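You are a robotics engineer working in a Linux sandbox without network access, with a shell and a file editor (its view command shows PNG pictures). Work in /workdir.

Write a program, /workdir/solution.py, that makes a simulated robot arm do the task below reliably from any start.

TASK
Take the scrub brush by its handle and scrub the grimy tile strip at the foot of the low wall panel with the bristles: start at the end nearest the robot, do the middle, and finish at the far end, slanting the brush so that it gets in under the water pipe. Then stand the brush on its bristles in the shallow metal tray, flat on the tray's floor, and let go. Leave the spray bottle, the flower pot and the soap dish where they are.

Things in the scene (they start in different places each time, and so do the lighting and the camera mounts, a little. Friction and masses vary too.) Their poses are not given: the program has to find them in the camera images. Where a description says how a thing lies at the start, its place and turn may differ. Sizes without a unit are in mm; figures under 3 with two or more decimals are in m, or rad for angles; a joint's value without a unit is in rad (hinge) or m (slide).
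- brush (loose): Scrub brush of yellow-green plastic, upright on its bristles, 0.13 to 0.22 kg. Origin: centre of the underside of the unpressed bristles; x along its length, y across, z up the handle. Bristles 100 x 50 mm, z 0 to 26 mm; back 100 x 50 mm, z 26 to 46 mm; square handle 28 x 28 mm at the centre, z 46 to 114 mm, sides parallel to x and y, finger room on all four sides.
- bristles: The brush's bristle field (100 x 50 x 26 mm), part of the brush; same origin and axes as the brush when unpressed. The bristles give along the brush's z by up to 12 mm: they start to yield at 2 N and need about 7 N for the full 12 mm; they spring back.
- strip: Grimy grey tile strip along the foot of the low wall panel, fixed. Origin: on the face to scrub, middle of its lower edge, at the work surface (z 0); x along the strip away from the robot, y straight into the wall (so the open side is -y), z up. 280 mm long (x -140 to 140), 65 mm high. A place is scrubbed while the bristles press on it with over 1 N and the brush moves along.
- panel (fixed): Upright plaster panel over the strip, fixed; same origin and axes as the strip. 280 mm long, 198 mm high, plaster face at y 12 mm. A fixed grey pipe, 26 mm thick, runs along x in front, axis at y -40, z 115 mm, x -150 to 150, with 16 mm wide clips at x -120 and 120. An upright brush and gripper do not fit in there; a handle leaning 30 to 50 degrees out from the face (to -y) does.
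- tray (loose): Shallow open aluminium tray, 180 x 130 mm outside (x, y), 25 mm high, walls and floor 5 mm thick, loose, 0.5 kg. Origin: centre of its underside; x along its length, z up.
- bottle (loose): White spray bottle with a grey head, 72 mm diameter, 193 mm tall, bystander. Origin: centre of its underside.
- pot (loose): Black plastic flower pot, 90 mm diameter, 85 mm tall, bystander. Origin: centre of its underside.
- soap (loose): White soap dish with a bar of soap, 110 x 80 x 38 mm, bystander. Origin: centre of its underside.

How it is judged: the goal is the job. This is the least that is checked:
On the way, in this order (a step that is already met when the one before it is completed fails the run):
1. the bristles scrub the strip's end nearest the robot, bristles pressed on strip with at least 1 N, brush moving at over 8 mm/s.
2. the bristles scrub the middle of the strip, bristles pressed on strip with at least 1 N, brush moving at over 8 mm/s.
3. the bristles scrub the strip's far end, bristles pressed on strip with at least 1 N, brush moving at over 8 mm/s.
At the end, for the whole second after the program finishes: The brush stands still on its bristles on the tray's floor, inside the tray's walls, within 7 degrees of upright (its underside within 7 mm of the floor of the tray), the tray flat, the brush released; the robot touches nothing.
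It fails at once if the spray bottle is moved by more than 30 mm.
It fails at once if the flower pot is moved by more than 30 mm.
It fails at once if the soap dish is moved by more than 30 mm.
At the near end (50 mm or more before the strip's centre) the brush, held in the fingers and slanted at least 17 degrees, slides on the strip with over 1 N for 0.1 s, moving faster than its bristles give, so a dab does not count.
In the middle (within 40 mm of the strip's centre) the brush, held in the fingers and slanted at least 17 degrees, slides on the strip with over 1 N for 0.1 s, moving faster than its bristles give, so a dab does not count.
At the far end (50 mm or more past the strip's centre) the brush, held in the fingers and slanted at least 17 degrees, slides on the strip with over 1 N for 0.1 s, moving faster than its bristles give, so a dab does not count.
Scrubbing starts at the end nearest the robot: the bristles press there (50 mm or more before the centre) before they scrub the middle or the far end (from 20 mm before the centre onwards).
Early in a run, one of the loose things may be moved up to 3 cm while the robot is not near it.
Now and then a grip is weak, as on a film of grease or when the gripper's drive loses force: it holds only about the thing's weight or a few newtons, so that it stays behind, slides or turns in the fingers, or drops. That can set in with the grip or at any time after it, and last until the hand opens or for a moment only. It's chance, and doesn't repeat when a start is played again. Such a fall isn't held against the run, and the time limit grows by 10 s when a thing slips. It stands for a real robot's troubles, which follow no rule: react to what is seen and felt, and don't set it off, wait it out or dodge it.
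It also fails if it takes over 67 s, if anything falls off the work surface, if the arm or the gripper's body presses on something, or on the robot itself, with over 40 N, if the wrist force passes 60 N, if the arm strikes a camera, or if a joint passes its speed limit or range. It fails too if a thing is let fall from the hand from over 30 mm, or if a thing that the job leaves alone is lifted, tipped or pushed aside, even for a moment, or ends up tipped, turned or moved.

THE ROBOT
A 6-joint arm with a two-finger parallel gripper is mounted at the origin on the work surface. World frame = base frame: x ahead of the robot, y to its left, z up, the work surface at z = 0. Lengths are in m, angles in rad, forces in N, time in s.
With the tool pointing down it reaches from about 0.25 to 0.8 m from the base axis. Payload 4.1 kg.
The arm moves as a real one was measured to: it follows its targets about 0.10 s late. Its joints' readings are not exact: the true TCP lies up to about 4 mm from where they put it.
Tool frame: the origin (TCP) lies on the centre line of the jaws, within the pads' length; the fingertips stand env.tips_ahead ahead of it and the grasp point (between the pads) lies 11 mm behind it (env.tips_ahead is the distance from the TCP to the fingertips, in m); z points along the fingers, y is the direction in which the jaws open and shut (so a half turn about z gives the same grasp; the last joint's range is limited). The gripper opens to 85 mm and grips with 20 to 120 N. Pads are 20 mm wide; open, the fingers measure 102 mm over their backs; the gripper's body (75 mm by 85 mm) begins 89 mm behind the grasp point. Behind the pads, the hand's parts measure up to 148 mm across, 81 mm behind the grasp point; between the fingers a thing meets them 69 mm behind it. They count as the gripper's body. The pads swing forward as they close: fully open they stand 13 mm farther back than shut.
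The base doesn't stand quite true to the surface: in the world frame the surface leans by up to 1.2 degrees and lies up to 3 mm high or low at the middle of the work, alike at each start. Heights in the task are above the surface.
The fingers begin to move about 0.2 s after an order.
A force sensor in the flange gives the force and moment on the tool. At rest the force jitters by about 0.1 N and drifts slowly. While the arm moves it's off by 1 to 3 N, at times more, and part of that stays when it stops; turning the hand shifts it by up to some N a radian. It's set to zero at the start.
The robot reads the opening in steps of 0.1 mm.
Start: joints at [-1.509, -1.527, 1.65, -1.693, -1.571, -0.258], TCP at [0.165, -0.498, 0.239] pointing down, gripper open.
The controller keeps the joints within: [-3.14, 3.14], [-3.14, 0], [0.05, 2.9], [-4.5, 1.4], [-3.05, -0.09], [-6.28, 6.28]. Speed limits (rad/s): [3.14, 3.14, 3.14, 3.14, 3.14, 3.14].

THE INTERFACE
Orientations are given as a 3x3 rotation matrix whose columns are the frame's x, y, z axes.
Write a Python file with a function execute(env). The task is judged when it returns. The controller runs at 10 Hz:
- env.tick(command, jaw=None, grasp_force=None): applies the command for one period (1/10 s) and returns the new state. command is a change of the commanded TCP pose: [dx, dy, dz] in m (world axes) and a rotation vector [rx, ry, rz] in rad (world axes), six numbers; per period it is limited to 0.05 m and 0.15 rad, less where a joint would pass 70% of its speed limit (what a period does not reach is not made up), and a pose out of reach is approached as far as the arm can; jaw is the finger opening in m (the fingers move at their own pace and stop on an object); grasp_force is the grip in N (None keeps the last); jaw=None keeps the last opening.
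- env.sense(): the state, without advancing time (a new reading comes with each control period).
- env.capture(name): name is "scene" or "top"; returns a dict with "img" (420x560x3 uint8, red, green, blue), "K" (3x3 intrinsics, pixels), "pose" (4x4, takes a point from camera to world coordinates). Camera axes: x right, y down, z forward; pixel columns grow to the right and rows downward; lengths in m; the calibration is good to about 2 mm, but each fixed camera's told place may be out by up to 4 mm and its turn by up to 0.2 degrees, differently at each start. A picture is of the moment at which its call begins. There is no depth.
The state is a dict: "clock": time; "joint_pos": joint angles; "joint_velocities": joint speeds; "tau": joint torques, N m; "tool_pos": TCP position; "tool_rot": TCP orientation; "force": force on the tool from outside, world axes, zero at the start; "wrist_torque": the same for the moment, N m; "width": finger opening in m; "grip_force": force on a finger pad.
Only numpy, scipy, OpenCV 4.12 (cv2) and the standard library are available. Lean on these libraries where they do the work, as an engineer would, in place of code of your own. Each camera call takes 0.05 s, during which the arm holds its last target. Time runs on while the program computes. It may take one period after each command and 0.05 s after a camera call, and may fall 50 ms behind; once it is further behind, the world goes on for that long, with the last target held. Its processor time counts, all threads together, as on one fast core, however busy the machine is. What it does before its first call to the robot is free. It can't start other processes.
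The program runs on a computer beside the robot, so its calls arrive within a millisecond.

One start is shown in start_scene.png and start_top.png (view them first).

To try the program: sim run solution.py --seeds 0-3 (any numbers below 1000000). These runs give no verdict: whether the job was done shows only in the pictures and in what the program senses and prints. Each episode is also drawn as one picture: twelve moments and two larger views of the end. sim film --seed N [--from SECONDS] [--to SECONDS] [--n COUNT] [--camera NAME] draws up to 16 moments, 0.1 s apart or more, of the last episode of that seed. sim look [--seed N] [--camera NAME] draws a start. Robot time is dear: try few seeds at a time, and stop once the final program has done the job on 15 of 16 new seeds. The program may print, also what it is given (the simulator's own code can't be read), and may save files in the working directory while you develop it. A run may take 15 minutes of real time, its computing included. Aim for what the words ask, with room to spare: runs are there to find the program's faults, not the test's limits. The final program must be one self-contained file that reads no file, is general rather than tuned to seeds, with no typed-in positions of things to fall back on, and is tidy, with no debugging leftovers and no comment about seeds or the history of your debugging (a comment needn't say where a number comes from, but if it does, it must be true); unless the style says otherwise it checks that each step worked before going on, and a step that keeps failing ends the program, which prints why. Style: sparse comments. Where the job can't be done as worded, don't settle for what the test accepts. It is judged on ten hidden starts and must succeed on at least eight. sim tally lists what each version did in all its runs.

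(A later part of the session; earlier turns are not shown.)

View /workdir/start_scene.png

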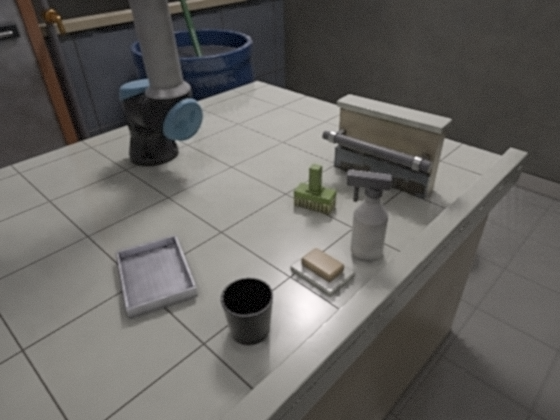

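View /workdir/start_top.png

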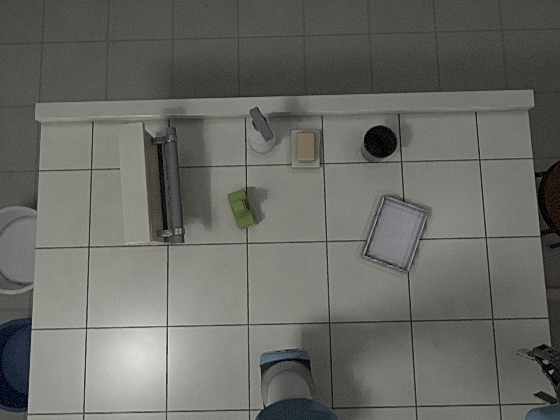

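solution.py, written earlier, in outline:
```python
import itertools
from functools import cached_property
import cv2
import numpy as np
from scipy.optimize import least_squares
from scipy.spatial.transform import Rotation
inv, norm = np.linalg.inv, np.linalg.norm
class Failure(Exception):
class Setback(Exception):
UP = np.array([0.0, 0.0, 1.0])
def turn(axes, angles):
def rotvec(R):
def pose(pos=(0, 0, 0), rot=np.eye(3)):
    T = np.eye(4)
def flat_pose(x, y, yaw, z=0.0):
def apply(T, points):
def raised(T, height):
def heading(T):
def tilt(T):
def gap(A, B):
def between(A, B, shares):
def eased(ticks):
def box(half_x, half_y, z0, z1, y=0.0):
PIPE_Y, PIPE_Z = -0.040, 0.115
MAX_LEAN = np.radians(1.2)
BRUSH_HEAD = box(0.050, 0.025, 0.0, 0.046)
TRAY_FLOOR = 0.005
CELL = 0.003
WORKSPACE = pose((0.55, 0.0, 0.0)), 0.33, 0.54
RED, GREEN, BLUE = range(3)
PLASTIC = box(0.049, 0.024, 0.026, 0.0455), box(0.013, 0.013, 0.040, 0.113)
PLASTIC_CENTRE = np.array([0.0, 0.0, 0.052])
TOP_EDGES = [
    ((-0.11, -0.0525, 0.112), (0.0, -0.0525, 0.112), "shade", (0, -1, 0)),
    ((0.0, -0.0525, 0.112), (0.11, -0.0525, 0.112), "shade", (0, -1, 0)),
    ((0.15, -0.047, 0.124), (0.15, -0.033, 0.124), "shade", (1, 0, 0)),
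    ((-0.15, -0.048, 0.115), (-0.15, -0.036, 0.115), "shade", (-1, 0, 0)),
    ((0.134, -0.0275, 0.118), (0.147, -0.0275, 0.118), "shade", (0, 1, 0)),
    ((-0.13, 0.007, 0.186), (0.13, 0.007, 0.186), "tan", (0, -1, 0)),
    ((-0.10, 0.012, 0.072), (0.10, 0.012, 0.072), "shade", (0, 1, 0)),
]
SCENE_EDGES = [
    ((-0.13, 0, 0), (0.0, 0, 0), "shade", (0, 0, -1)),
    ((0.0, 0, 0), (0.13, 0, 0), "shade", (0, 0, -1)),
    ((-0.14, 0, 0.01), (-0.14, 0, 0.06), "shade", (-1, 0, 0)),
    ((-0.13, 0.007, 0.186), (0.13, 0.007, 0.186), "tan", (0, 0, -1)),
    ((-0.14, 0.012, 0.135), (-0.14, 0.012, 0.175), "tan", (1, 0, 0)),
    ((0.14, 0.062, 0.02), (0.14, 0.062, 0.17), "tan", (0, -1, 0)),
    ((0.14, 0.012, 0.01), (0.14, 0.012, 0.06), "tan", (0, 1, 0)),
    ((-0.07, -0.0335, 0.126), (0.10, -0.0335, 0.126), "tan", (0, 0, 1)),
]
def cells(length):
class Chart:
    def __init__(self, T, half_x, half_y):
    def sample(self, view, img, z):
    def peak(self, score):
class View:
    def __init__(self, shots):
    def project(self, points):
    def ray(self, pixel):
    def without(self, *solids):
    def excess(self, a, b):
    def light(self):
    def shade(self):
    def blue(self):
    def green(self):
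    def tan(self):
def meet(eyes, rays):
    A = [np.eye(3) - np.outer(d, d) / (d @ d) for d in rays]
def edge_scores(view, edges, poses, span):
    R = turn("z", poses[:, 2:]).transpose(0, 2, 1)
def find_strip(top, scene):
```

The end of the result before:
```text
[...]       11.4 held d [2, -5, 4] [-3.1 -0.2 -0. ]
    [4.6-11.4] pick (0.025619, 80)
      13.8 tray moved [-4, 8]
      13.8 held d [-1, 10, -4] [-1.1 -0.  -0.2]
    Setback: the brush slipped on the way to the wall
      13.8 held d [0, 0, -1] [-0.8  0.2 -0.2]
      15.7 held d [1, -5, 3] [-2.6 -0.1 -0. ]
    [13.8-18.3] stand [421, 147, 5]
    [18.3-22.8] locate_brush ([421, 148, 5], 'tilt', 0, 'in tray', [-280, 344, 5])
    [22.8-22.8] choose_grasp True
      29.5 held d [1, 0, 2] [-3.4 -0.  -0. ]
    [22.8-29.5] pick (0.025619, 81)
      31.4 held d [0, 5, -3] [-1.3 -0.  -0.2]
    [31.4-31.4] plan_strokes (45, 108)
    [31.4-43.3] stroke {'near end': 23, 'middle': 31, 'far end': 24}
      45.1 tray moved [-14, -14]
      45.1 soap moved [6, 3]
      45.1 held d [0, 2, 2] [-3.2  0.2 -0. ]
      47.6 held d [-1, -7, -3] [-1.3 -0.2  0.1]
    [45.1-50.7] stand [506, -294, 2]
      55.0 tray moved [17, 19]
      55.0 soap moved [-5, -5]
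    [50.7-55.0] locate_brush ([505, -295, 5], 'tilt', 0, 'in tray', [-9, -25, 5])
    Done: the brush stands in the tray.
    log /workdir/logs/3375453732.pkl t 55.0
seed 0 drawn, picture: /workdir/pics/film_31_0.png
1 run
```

View /workdir/pics/film_31_0.png

```bash
cd /workdir; python3 -c "import matplotlib; print(matplotlib.__version__)"; cat > an.py <<'E'
import pickle,sys,cv2,numpy as np,glob,os
from solution import *
def L(n): return pickle.load(open(glob.glob(f'/workdir/logs/*{n}*')[0],'rb'))
def views(l,n): 
    im=l['im'][:n]; top=[i[2] for i in im if i[1]=='top'][-1]; sc=[i[2] for i in im if i[1]=='scene'][-1]
    return [View([top]),View([sc])]
def bp(v,T,E,pts,f=3,r=45):
    im=np.clip(v.img*170,0,255).astype('u1')[...,::-1]
    c=v.project(apply(E,[0,0,.05])).astype(int)
    im=cv2.resize(cv2.getRectSubPix(im.copy(),(2*r+1,2*r+1),tuple(map(float,c))),None,fx=f,fy=f,interpolation=cv2.INTER_CUBIC)
    for p in pts: cv2.circle(im,tuple(((p-c+r+.5)*f).astype(int)),1,(255,0,0),-1)
    if T is not None:
      for b in PLASTIC: cv2.polylines(im,[cv2.convexHull(np.rint((v.project(apply(T,b))-c+r+.5)*f).astype('i4'))],True,(0,0,255))
    return im
def heldpics(l,key='held'):
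    o=[]
    for n,e,T in l[key]:
        vs=views(l,n)
        if e is None: continue
        si=dict(brush_sights(vs,e[:3,3]))
        o.append(np.vstack([bp(v,T,e,si.get(v,[])) for v in vs]))
    return np.hstack(o)
def table(l,t0,t1,step=1):
    S=l['poses']['strip']
    for c,k,s in l['st'][::step]:
        if t0<=s['clock']<=t1: print(f"{s['clock']:.1f}",(apply(inv(S),s['tool_pos'])*1000).round(1),(s['force']@S[:3,:3]).round(1),(s['wrist_torque']@S[:3,:3]).round(2),round(s['width']*1000,1),round(s['grip_force']),round(np.abs(s['joint_velocities']).max(),3))
E
python3 -c "
from an import *
l=L(3375453732); cv2.imwrite('m1.png',heldpics(l)); table(l,7,11.5); table(l,31,51,2)
cv2.imwrite('m2.png',np.vstack([np.hstack([views(l,l['held'][i][0])[k].img[...,::-1]*170 for i in (0,1,6)]) for k in (0,1)]).clip(0,255).astype('u1'))"
```

View /workdir/m1.png

View /workdir/m2.png

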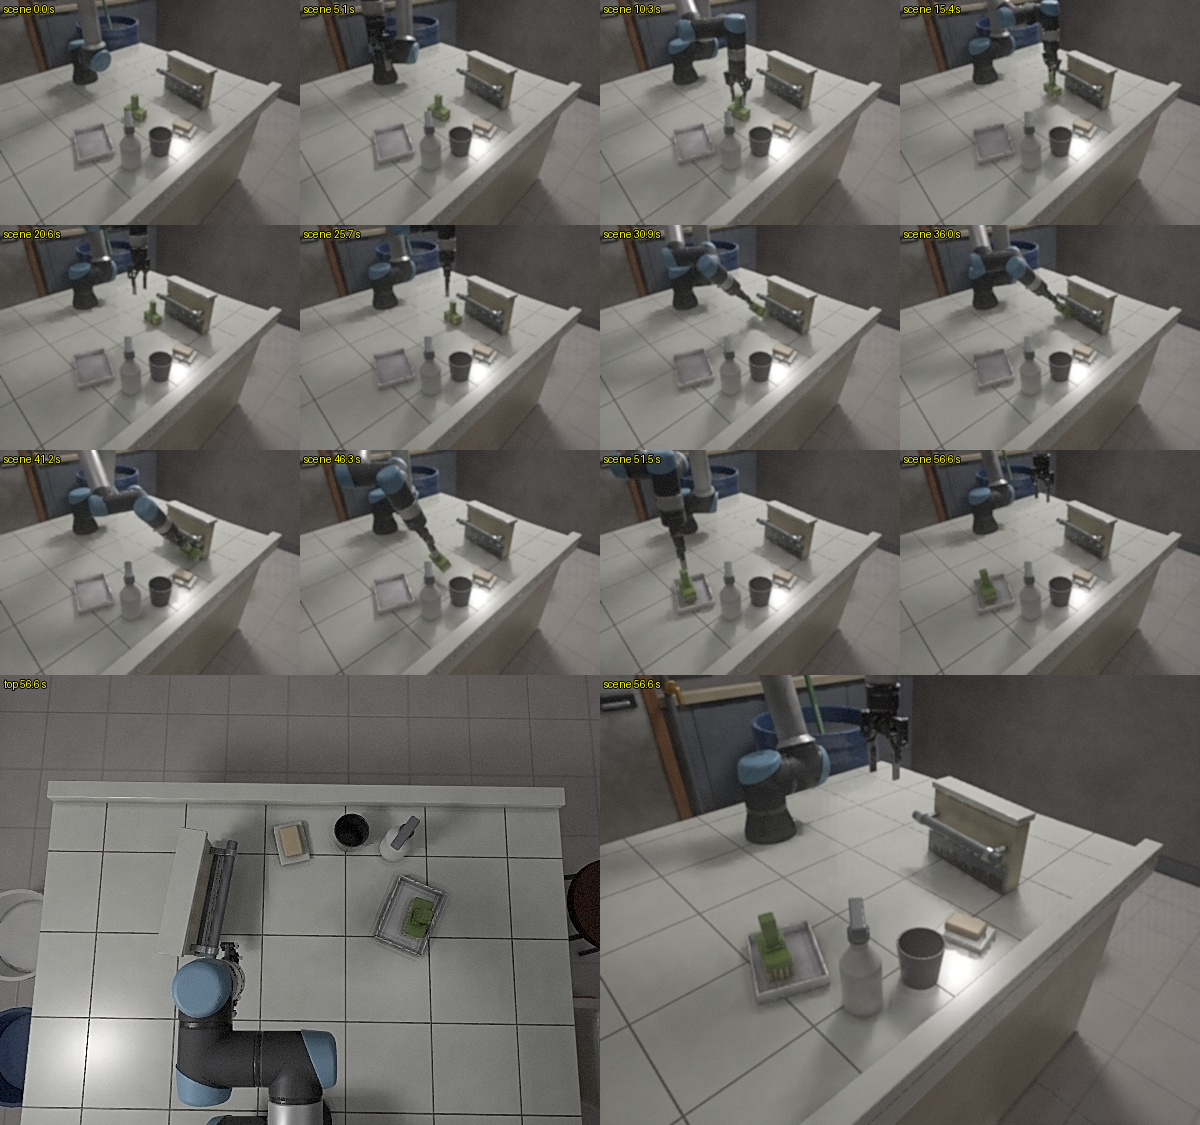

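```text
7.1 [ -50.2 -327.3  166. ] [-5.4 -2.2  0.4] [-0.1   0.19  0.03] 85.4 0 1.373
7.2 [ -44.4 -320.5  162.7] [-5.8 -1.1  0.7] [-0.08  0.17  0.01] 85.4 0 1.332
7.3 [ -38.7 -314.   159.4] [-4.2 -1.6 -0.5] [-0.07  0.15  0.02] 85.4 0 1.272
7.4 [ -33.4 -307.7  156.3] [-3.9 -0.8  0.3] [-0.05  0.13  0.01] 85.4 0 1.212
7.5 [ -28.2 -301.8  153.4] [-3.4  0.1 -0.1] [-0.04  0.11  0.02] 85.4 0 1.139
7.6 [ -23.5 -296.2  150.6] [-1.5 -0.2 -0.8] [-0.02  0.09  0.01] 85.4 0 1.06
7.7 [ -19. -291.  148.] [-3.3 -0.5  0.3] [-0.03  0.07  0.  ] 85.4 0 0.974
7.8 [ -15.  -286.3  145.7] [-1.2  0.8 -0.5] [-0.02  0.05  0.02] 85.4 0 0.883
7.9 [ -11.3 -282.1  143.5] [-1.2  0.5  0.9] [-0.02  0.05 -0.01] 85.4 0 0.785
8.0 [  -8.1 -278.3  141.7] [-1.5 -0.6  0. ] [-0.02  0.01  0.01] 85.4 0 0.679
8.1 [  -5.4 -275.1  140.1] [-0.2  0.6  0.2] [-0.02  0.02 -0.  ] 85.4 0 0.575
8.2 [  -3.1 -272.5  138.8] [-0.2  0.3  0.2] [-0.03 -0.    0.01] 85.4 0 0.461
8.3 [  -1.3 -270.4  137.7] [ 0.5  0.1 -0.1] [-0.03 -0.01 -0.01] 85.4 0 0.345
8.4 [-1.00e-01 -2.69e+02  1.37e+02] [-0.  -0.3  0.5] [-0.04  0.   -0.  ] 85.4 0 0.229
8.5 [   0.7 -268.1  136.6] [ 0.7 -0.3  0.4] [-0.02 -0.03 -0.01] 85.4 0 0.108
8.6 [   1.  -267.8  136.4] [ 0.6  0.2 -0.1] [ 0.01 -0.03 -0.02] 85.4 0 0.029
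8.7 [   1.  -267.7  136.4] [ 0.5 -0.2 -0.1] [-0.02 -0.01 -0.  ] 85.4 0 0.004
8.9 [   1.1 -267.7  135.9] [ 0.5 -0.1  0. ] [-0.03 -0.01 -0.01] 85.4 0 0.035
9.0 [   1.2 -267.7  133.2] [ 0.3 -0.6  1.2] [-0.02 -0.01 -0.01] 85.4 0 0.12
9.1 [   1.4 -267.6  127. ] [-0.2 -0.8  1.2] [-0.02 -0.01 -0.01] 85.4 0 0.213
9.2 [   1.6 -267.6  117.8] [ 0.8 -0.5  0.8] [-0.02 -0.04 -0.01] 85.4 0 0.283
9.3 [   1.7 -267.5  106.5] [ 1.1 -0.3  0.4] [-0.02 -0.01  0.01] 85.4 0 0.321
9.4 [   1.9 -267.4   94.7] [ 0.7 -0.2  0.5] [-0.03 -0.02  0.  ] 85.4 0 0.319
9.5 [   2.  -267.3   83.6] [ 0.7 -0.2  0.5] [-0.01 -0.02  0.02] 85.4 0 0.28
9.6 [   2.  -267.2   74.7] [ 0.9 -0.   0.1] [-0.02  0.01 -0.02] 85.4 0 0.205
9.7 [   2.1 -267.1   69.1] [ 1.1 -0.5  0. ] [-0.04 -0.01 -0.  ] 85.4 0 0.103
9.8 [   2.1 -267.1   66.8] [ 0.7 -0.3 -0.1] [-0.03 -0.02 -0.  ] 85.4 0 0.027
9.9 [   2.2 -267.1   66.4] [ 0.9 -0.4  0.2] [-0.02 -0.01 -0.02] 85.4 0 0.006
10.0 [   2.2 -267.1   66.4] [ 0.8 -0.2  0.4] [-0.04 -0.03 -0.01] 85.4 0 0.001
10.1 [   2.2 -267.1   66.4] [ 0.8 -0.1  0.5] [-0.04 -0.02  0.  ] 85.4 0 0.003
10.2 [   2.2 -267.1   66.4] [ 0.9 -0.3  0.2] [-0.04 -0.03 -0.  ] 72.1 0 0.004
10.3 [   2.2 -267.1   66.4] [1.1 0.  0.4] [-0.03 -0.02  0.  ] 57.0 0 0.003
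10.4 [   2.2 -267.1   66.4] [ 0.7 -0.3  0.6] [-0.03 -0.01 -0.01] 42.1 0 0.003
10.5 [   2.2 -267.1   66.4] [2.8 0.3 1. ] [ 0.13 -0.58 -0.02] 27.1 24 0.01
10.6 [   2.3 -267.1   66.4] [ 0.7 -0.1  1.4] [-0.05  0.07 -0.01] 25.6 80 0.001
10.7 [   2.3 -267.1   66.4] [0.8 0.1 1.5] [-0.03  0.08  0.01] 25.6 80 0.001
10.8 [   2.2 -267.1   66.9] [ 0.4 -0.5  1. ] [-0.02  0.01 -0.02] 25.6 80 0.033
10.9 [   2.  -267.1   69. ] [ 0.6 -0.  -1.5] [-0.01 -0.   -0.01] 25.6 80 0.109
11.0 [   1.9 -267.1   73.8] [ 1.2 -0.2 -2.3] [-0.01 -0.02 -0.01] 25.6 80 0.154
11.1 [   1.9 -267.1   79.5] [ 0.7 -0.6 -2.7] [-0.04  0.   -0.01] 25.6 80 0.147
11.2 [   1.9 -267.1   84. ] [ 0.4  0.2 -2.3] [-0.03 -0.01 -0.01] 25.6 80 0.084
11.3 [   1.8 -267.1   85.9] [ 0.4 -0.3 -2. ] [-0.04  0.    0.  ] 25.6 80 0.024
11.4 [   1.8 -267.1   86.3] [ 0.2 -0.2 -2.2] [-0.02 -0.01 -0.01] 25.6 80 0.003
31.2 [-107.7 -112.8   81.2] [ 2.8 -1.8  2.6] [-1.58 -0.11 -0.1 ] 25.6 81 0.114
31.4 [-109.3 -115.2   79.5] [ 3.  -1.6  2.6] [-1.55 -0.15 -0.11] 25.6 81 0.004
31.8 [-109.4 -112.5   80. ] [ 3.1 -2.1  2.6] [-1.6  -0.13 -0.11] 25.6 81 0.116
32.0 [-109.4 -100.4   82.3] [ 2.  -2.4  2.6] [-1.56 -0.14 -0.09] 25.6 81 0.24
32.2 [-109.6  -85.8   85.1] [ 2.3 -2.   3.5] [-1.52 -0.12 -0.12] 25.6 81 0.188
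32.4 [-109.8  -79.2   86.4] [ 2.5 -2.   2.8] [-1.53 -0.14 -0.09] 25.6 81 0.025
32.6 [-109.7  -78.8   86.5] [ 2.7 -2.1  2.5] [-1.55 -0.13 -0.09] 25.6 81 0.002
32.8 [-109.7  -78.6   86.2] [ 2.7 -2.3  3.3] [-1.56 -0.14 -0.13] 25.6 81 0.044
33.0 [-109.7  -76.7   84.3] [ 2.5 -2.2  3.1] [-1.55 -0.11 -0.09] 25.6 81 0.066
33.2 [-109.7  -74.5   82.2] [ 3.3 -2.   3.1] [-1.54 -0.15 -0.12] 25.6 81 0.068
33.4 [-109.7  -72.4   80. ] [ 2.8 -1.9  3.2] [-1.56 -0.12 -0.1 ] 25.6 81 0.069
33.6 [-109.7  -70.3   77.9] [ 2.9 -1.9  2.5] [-1.56 -0.14 -0.11] 25.6 81 0.067
33.8 [-109.7  -68.3   75.8] [ 2.9 -5.   3.4] [-2.12 -0.08 -0.15] 25.6 81 0.068
34.0 [-109.4  -66.6   73.8] [ 1.5 -6.9  3. ] [-2.54  0.15  0.01] 25.6 81 0.035
34.2 [-104.   -66.2   73.6] [ 0.7 -7.6  2.5] [-2.8   0.2   0.09] 25.6 81 0.129
34.4 [-91.4 -65.8  73.6] [ 1.  -7.5  3.1] [-2.91  0.21  0.07] 25.6 81 0.185
34.6 [-77.4 -65.4  73.5] [ 0.8 -8.3  2.6] [-2.96  0.21  0.04] 25.6 81 0.154
34.8 [-68.4 -65.2  73.5] [ 1.7 -7.6  2.9] [-3.06  0.2   0.04] 25.6 81 0.058
35.0 [-68.5 -65.   73.6] [ 4.2 -8.4  2.3] [-3.05 -0.52 -0.75] 25.6 81 0.066
35.2 [-77.9 -64.8  73.7] [ 4.6 -8.7  2.8] [-3.04 -0.51 -0.72] 25.6 81 0.158
35.4 [-92.1 -64.7  73.7] [ 4.8 -7.7  2.5] [-3.03 -0.49 -0.7 ] 25.6 81 0.186
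35.6 [-104.3  -64.6   73.7] [ 4.8 -8.6  2.6] [-3.03 -0.46 -0.69] 25.6 81 0.12
35.8 [-108.9  -64.5   73.7] [ 4.2 -7.9  2.5] [-2.99 -0.46 -0.69] 25.6 81 0.006
36.0 [-106.6  -64.3   73.5] [ 1.2 -8.7  2.8] [-3.13  0.27  0.12] 25.6 81 0.072
36.2 [-98.8 -64.2  73.5] [ 0.4 -8.6  2.5] [-3.17  0.31  0.13] 25.6 81 0.132
36.4 [-86.4 -64.2  73.5] [ 0.4 -9.   2.6] [-3.19  0.29  0.14] 25.6 81 0.18
36.6 [-70.4 -64.2  73.5] [ 0.8 -8.2  2.4] [-3.21  0.3   0.14] 25.6 81 0.214
36.8 [-52.1 -64.2  73.5] [ 0.3 -7.8  3.2] [-3.24  0.29  0.11] 25.6 81 0.241
37.0 [-32.7 -64.2  73.5] [ 1.1 -8.5  2.8] [-3.3   0.3   0.13] 25.6 81 0.251
37.2 [-13.8 -64.3  73.4] [ 0.7 -9.7  2.8] [-3.29  0.31  0.13] 25.6 81 0.24
37.4 [  3.3 -64.6  73.4] [ 1.6 -8.7  3.2] [-3.27  0.27  0.11] 25.6 81 0.213
37.6 [ 17.4 -64.7  73.4] [ 1.  -9.4  2.2] [-3.29  0.3   0.11] 25.6 81 0.163
37.8 [ 27.3 -64.9  73.4] [ 0.6 -9.1  2.7] [-3.23  0.28  0.11] 25.6 81 0.102
38.0 [ 32.4 -65.1  73.4] [ 1.2 -8.7  2.4] [-3.22  0.27  0.1 ] 25.6 81 0.033
38.2 [ 31.7 -65.2  73.5] [ 4.3 -9.   2.9] [-3.21 -0.55 -0.78] 25.6 81 0.068
38.4 [ 22.5 -65.2  73.6] [ 4.7 -9.5  2.9] [-3.17 -0.55 -0.76] 25.6 81 0.18
38.6 [  6.9 -65.2  73.6] [ 4.4 -8.3  2.7] [-3.11 -0.52 -0.77] 25.6 81 0.234
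38.8 [-10.9 -65.   73.7] [ 5.2 -8.1  2.7] [-3.14 -0.5  -0.72] 25.6 81 0.226
39.0 [-26.2 -64.8  73.7] [ 4.5 -7.9  2.7] [-3.14 -0.48 -0.71] 25.6 81 0.162
39.2 [-34.8 -64.6  73.7] [ 3.7 -8.1  2.4] [-3.16 -0.49 -0.71] 25.6 81 0.053
39.4 [-35.6 -64.3  73.5] [ 0.7 -8.4  2.8] [-3.23  0.32  0.16] 25.6 81 0.033
39.6 [-30.3 -64.3  73.4] [ 0.6 -8.4  2.1] [-3.29  0.33  0.18] 25.6 81 0.102
39.8 [-20.1 -64.3  73.4] [-0.  -9.4  2.7] [-3.29  0.34  0.18] 25.6 81 0.162
40.0 [ -5.8 -64.4  73.4] [ 0.5 -8.9  1.8] [-3.32  0.32  0.14] 25.6 81 0.213
40.2 [ 11.5 -64.5  73.4] [ 1.  -8.3  3.1] [-3.28  0.3   0.12] 25.6 81 0.251
40.4 [ 30.6 -64.6  73.4] [ 0.2 -8.9  2.9] [-3.33  0.32  0.14] 25.6 81 0.27
40.6 [ 49.9 -64.6  73.4] [ 1.1 -8.8  2.6] [-3.34  0.3   0.16] 25.6 81 0.27
40.8 [ 68.1 -64.8  73.4] [ 0.7 -9.5  2.2] [-3.35  0.3   0.14] 25.6 81 0.252
41.0 [ 83.8 -65.1  73.3] [  1.3 -10.    2.3] [-3.33  0.3   0.12] 25.6 81 0.21
41.2 [ 96.  -65.4  73.4] [ 1.3 -8.9  2.8] [-3.27  0.26  0.13] 25.6 81 0.147
41.4 [103.5 -65.5  73.3] [ 0.6 -9.   2.5] [-3.26  0.25  0.19] 25.6 81 0.076
41.6 [105.9 -65.6  73.4] [ 2.  -8.6  2.2] [-3.23 -0.08 -0.18] 25.6 82 0.016
41.8 [100.8 -65.7  73.6] [ 4.4 -8.9  2.4] [-3.19 -0.56 -0.76] 25.6 82 0.149
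42.0 [ 88.3 -65.7  73.6] [ 4.9 -8.9  2. ] [-3.17 -0.53 -0.75] 25.6 81 0.216
42.2 [ 74.2 -65.7  73.6] [ 5.3 -9.   2.6] [-3.17 -0.49 -0.75] 25.6 81 0.182
42.4 [ 65.3 -65.6  73.6] [ 4.4 -8.5  2.9] [-3.14 -0.48 -0.7 ] 25.6 81 0.065
42.6 [ 65.3 -65.6  73.5] [ 0.6 -8.8  2.6] [-3.19  0.32  0.14] 25.6 81 0.077
42.8 [ 74.8 -65.6  73.4] [ 1.5 -8.6  2.1] [-3.2   0.29  0.13] 25.6 81 0.191
43.0 [ 88.9 -65.6  73.4] [ 0.6 -8.   2.5] [-3.24  0.29  0.13] 25.6 81 0.214
43.2 [101.1 -65.5  73.4] [ 1.6 -8.3  2.5] [-3.25  0.24  0.14] 25.6 81 0.135
43.4 [105.9 -66.   73.7] [ 1.  -8.1  1.7] [-3.24  0.25  0.19] 25.6 81 0.061
43.6 [106.3 -72.4  81. ] [ 3.1 -1.6  1.9] [-1.53 -0.12 -0.13] 25.6 81 0.204
43.8 [105.7 -78.6  87.5] [ 3.3 -1.9  3.3] [-1.54 -0.17 -0.15] 25.6 81 0.05
44.0 [ 94.9 -79.   87.8] [ 3.6 -2.3  3.6] [-1.52 -0.18 -0.14] 25.6 81 0.249
44.2 [ 79.8 -78.9  87.8] [ 2.7 -0.9  3.3] [-1.54 -0.08 -0.05] 25.6 81 0.135
44.4 [ 76.3 -84.1  87.9] [ 2.3 -1.2  1.8] [-1.47 -0.14 -0.11] 25.6 81 0.17
44.6 [  76.3 -107.5   87.8] [ 3.  -1.2  2.3] [-1.52 -0.13 -0.09] 25.6 81 0.327
44.8 [  76.4 -135.7   87.8] [ 2.3 -2.1  1.9] [-1.59 -0.14 -0.11] 25.6 81 0.243
45.0 [  76.4 -148.3   87.9] [ 3.4 -2.2  2.3] [-1.6  -0.13 -0.11] 25.6 81 0.034
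45.3 [  76.1 -148.9   89.5] [ 2.2 -1.9  1.6] [-1.66 -0.13 -0.09] 25.6 81 0.121
45.5 [  76.  -149.   109.7] [ 1.6 -2.5  2.4] [-1.5  -0.13 -0.11] 25.6 81 0.236
45.7 [  75.1 -154.8  117.6] [ 2.8 -1.1  2.1] [-1.45 -0.12 -0.12] 25.6 81 0.173
45.9 [  72.2 -184.6  117.6] [ 2.4 -2.4  2.3] [-1.38 -0.14 -0.1 ] 25.6 81 0.434
46.1 [  67.2 -238.7  117.4] [ 3.  -1.5  1.2] [-1.22 -0.11 -0.09] 25.6 81 0.622
46.3 [  60.5 -308.8  117.3] [ 5.3 -2.3  0.2] [-0.99 -0.1  -0.07] 25.6 81 0.705
46.5 [  53.2 -384.3  117.1] [ 4.6  1.3 -2.1] [-0.75 -0.09 -0.04] 25.6 81 0.677
46.7 [  46.4 -453.7  117.1] [ 2.4  0.4 -1.6] [-0.5  -0.09  0.01] 25.6 81 0.549
46.9 [  41.1 -506.3  117. ] [ 3.   0.  -1.4] [-0.28 -0.07 -0.  ] 25.6 81 0.352
47.1 [  38.2 -534.3  117. ] [ 3.3 -2.1 -0.5] [-0.15 -0.11  0.  ] 25.6 81 0.113
47.3 [  37.9 -539.2  113.8] [ 3.4 -0.8 -1. ] [-0.06 -0.12  0.01] 25.6 81 0.104
47.5 [  37.9 -539.2  107.2] [ 3.5 -1.6 -1.8] [-0.04 -0.11  0.01] 25.6 81 0.025
47.8 [  38.1 -539.1  106.5] [ 3.9 -1.3 -1.4] [-0.07 -0.12 -0.  ] 25.6 81 0.023
48.0 [  38.9 -536.6  101.2] [ 4.2 -1.2 -0.4] [-0.06 -0.13  0.01] 25.6 81 0.106
48.2 [  40.  -533.    93.6] [ 3.4 -1.9 -1.8] [-0.03 -0.11  0.  ] 25.6 81 0.058
48.4 [  40.3 -532.2   91.9] [ 3.7 -1.5 -1.4] [-0.06 -0.11 -0.01] 25.6 81 0.005
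48.6 [  40.4 -532.2   91.3] [ 4.1 -2.1 -1.1] [-0.05 -0.13  0.  ] 25.6 81 0.04
48.8 [  40.4 -532.2   86.7] [ 3.5 -1.4 -1.2] [-0.06 -0.12  0.  ] 25.6 81 0.06
49.0 [  40.5 -532.2   81.7] [ 4.4 -1.7 -0.8] [-0.06 -0.13  0.02] 25.6 81 0.062
49.2 [  40.6 -532.2   76.7] [ 3.1 -0.7 -1.4] [-0.05 -0.12  0.01] 25.6 81 0.062
49.4 [  40.7 -532.2   71.7] [ 3.5 -1.7 -1.1] [-0.04 -0.11  0.01] 25.6 81 0.063
49.6 [  40.9 -532.2   66.9] [ 2.9 -1.1  2.5] [0.11 0.32 0.01] 25.6 81 0.06
49.8 [  41.  -532.2   62.9] [ 3.1 -1.2  4. ] [0.15 0.27 0.01] 25.6 81 0.002
50.0 [  40.9 -532.3   65.8] [ 3.1 -0.6  2.7] [0.19 0.35 0.01] 25.6 81 0.041
50.2 [  40.9 -532.3   67.1] [ 3.6 -1.1  2.1] [0.1  0.17 0.01] 25.6 81 0.003
50.4 [  40.9 -532.2   67. ] [ 3.7 -1.3 -0.2] [-0.05 -0.13  0.01] 54.1 0 0.003
50.6 [  40.9 -532.2   67. ] [ 4.2 -1.2 -0.1] [-0.05 -0.13  0.01] 74.9 0 0.002
50.8 [  40.7 -532.1   68.5] [ 3.  -0.9 -0.6] [-0.05 -0.11  0.01] 74.9 0 0.108
Traceback (most recent call last):
  File "<string>", line 1, in <module>
    import matplotlib; print(matplotlib.__version__)
    ^^^^^^^^^^^^^^^^^
ModuleNotFoundError: No module named 'matplotlib'
```

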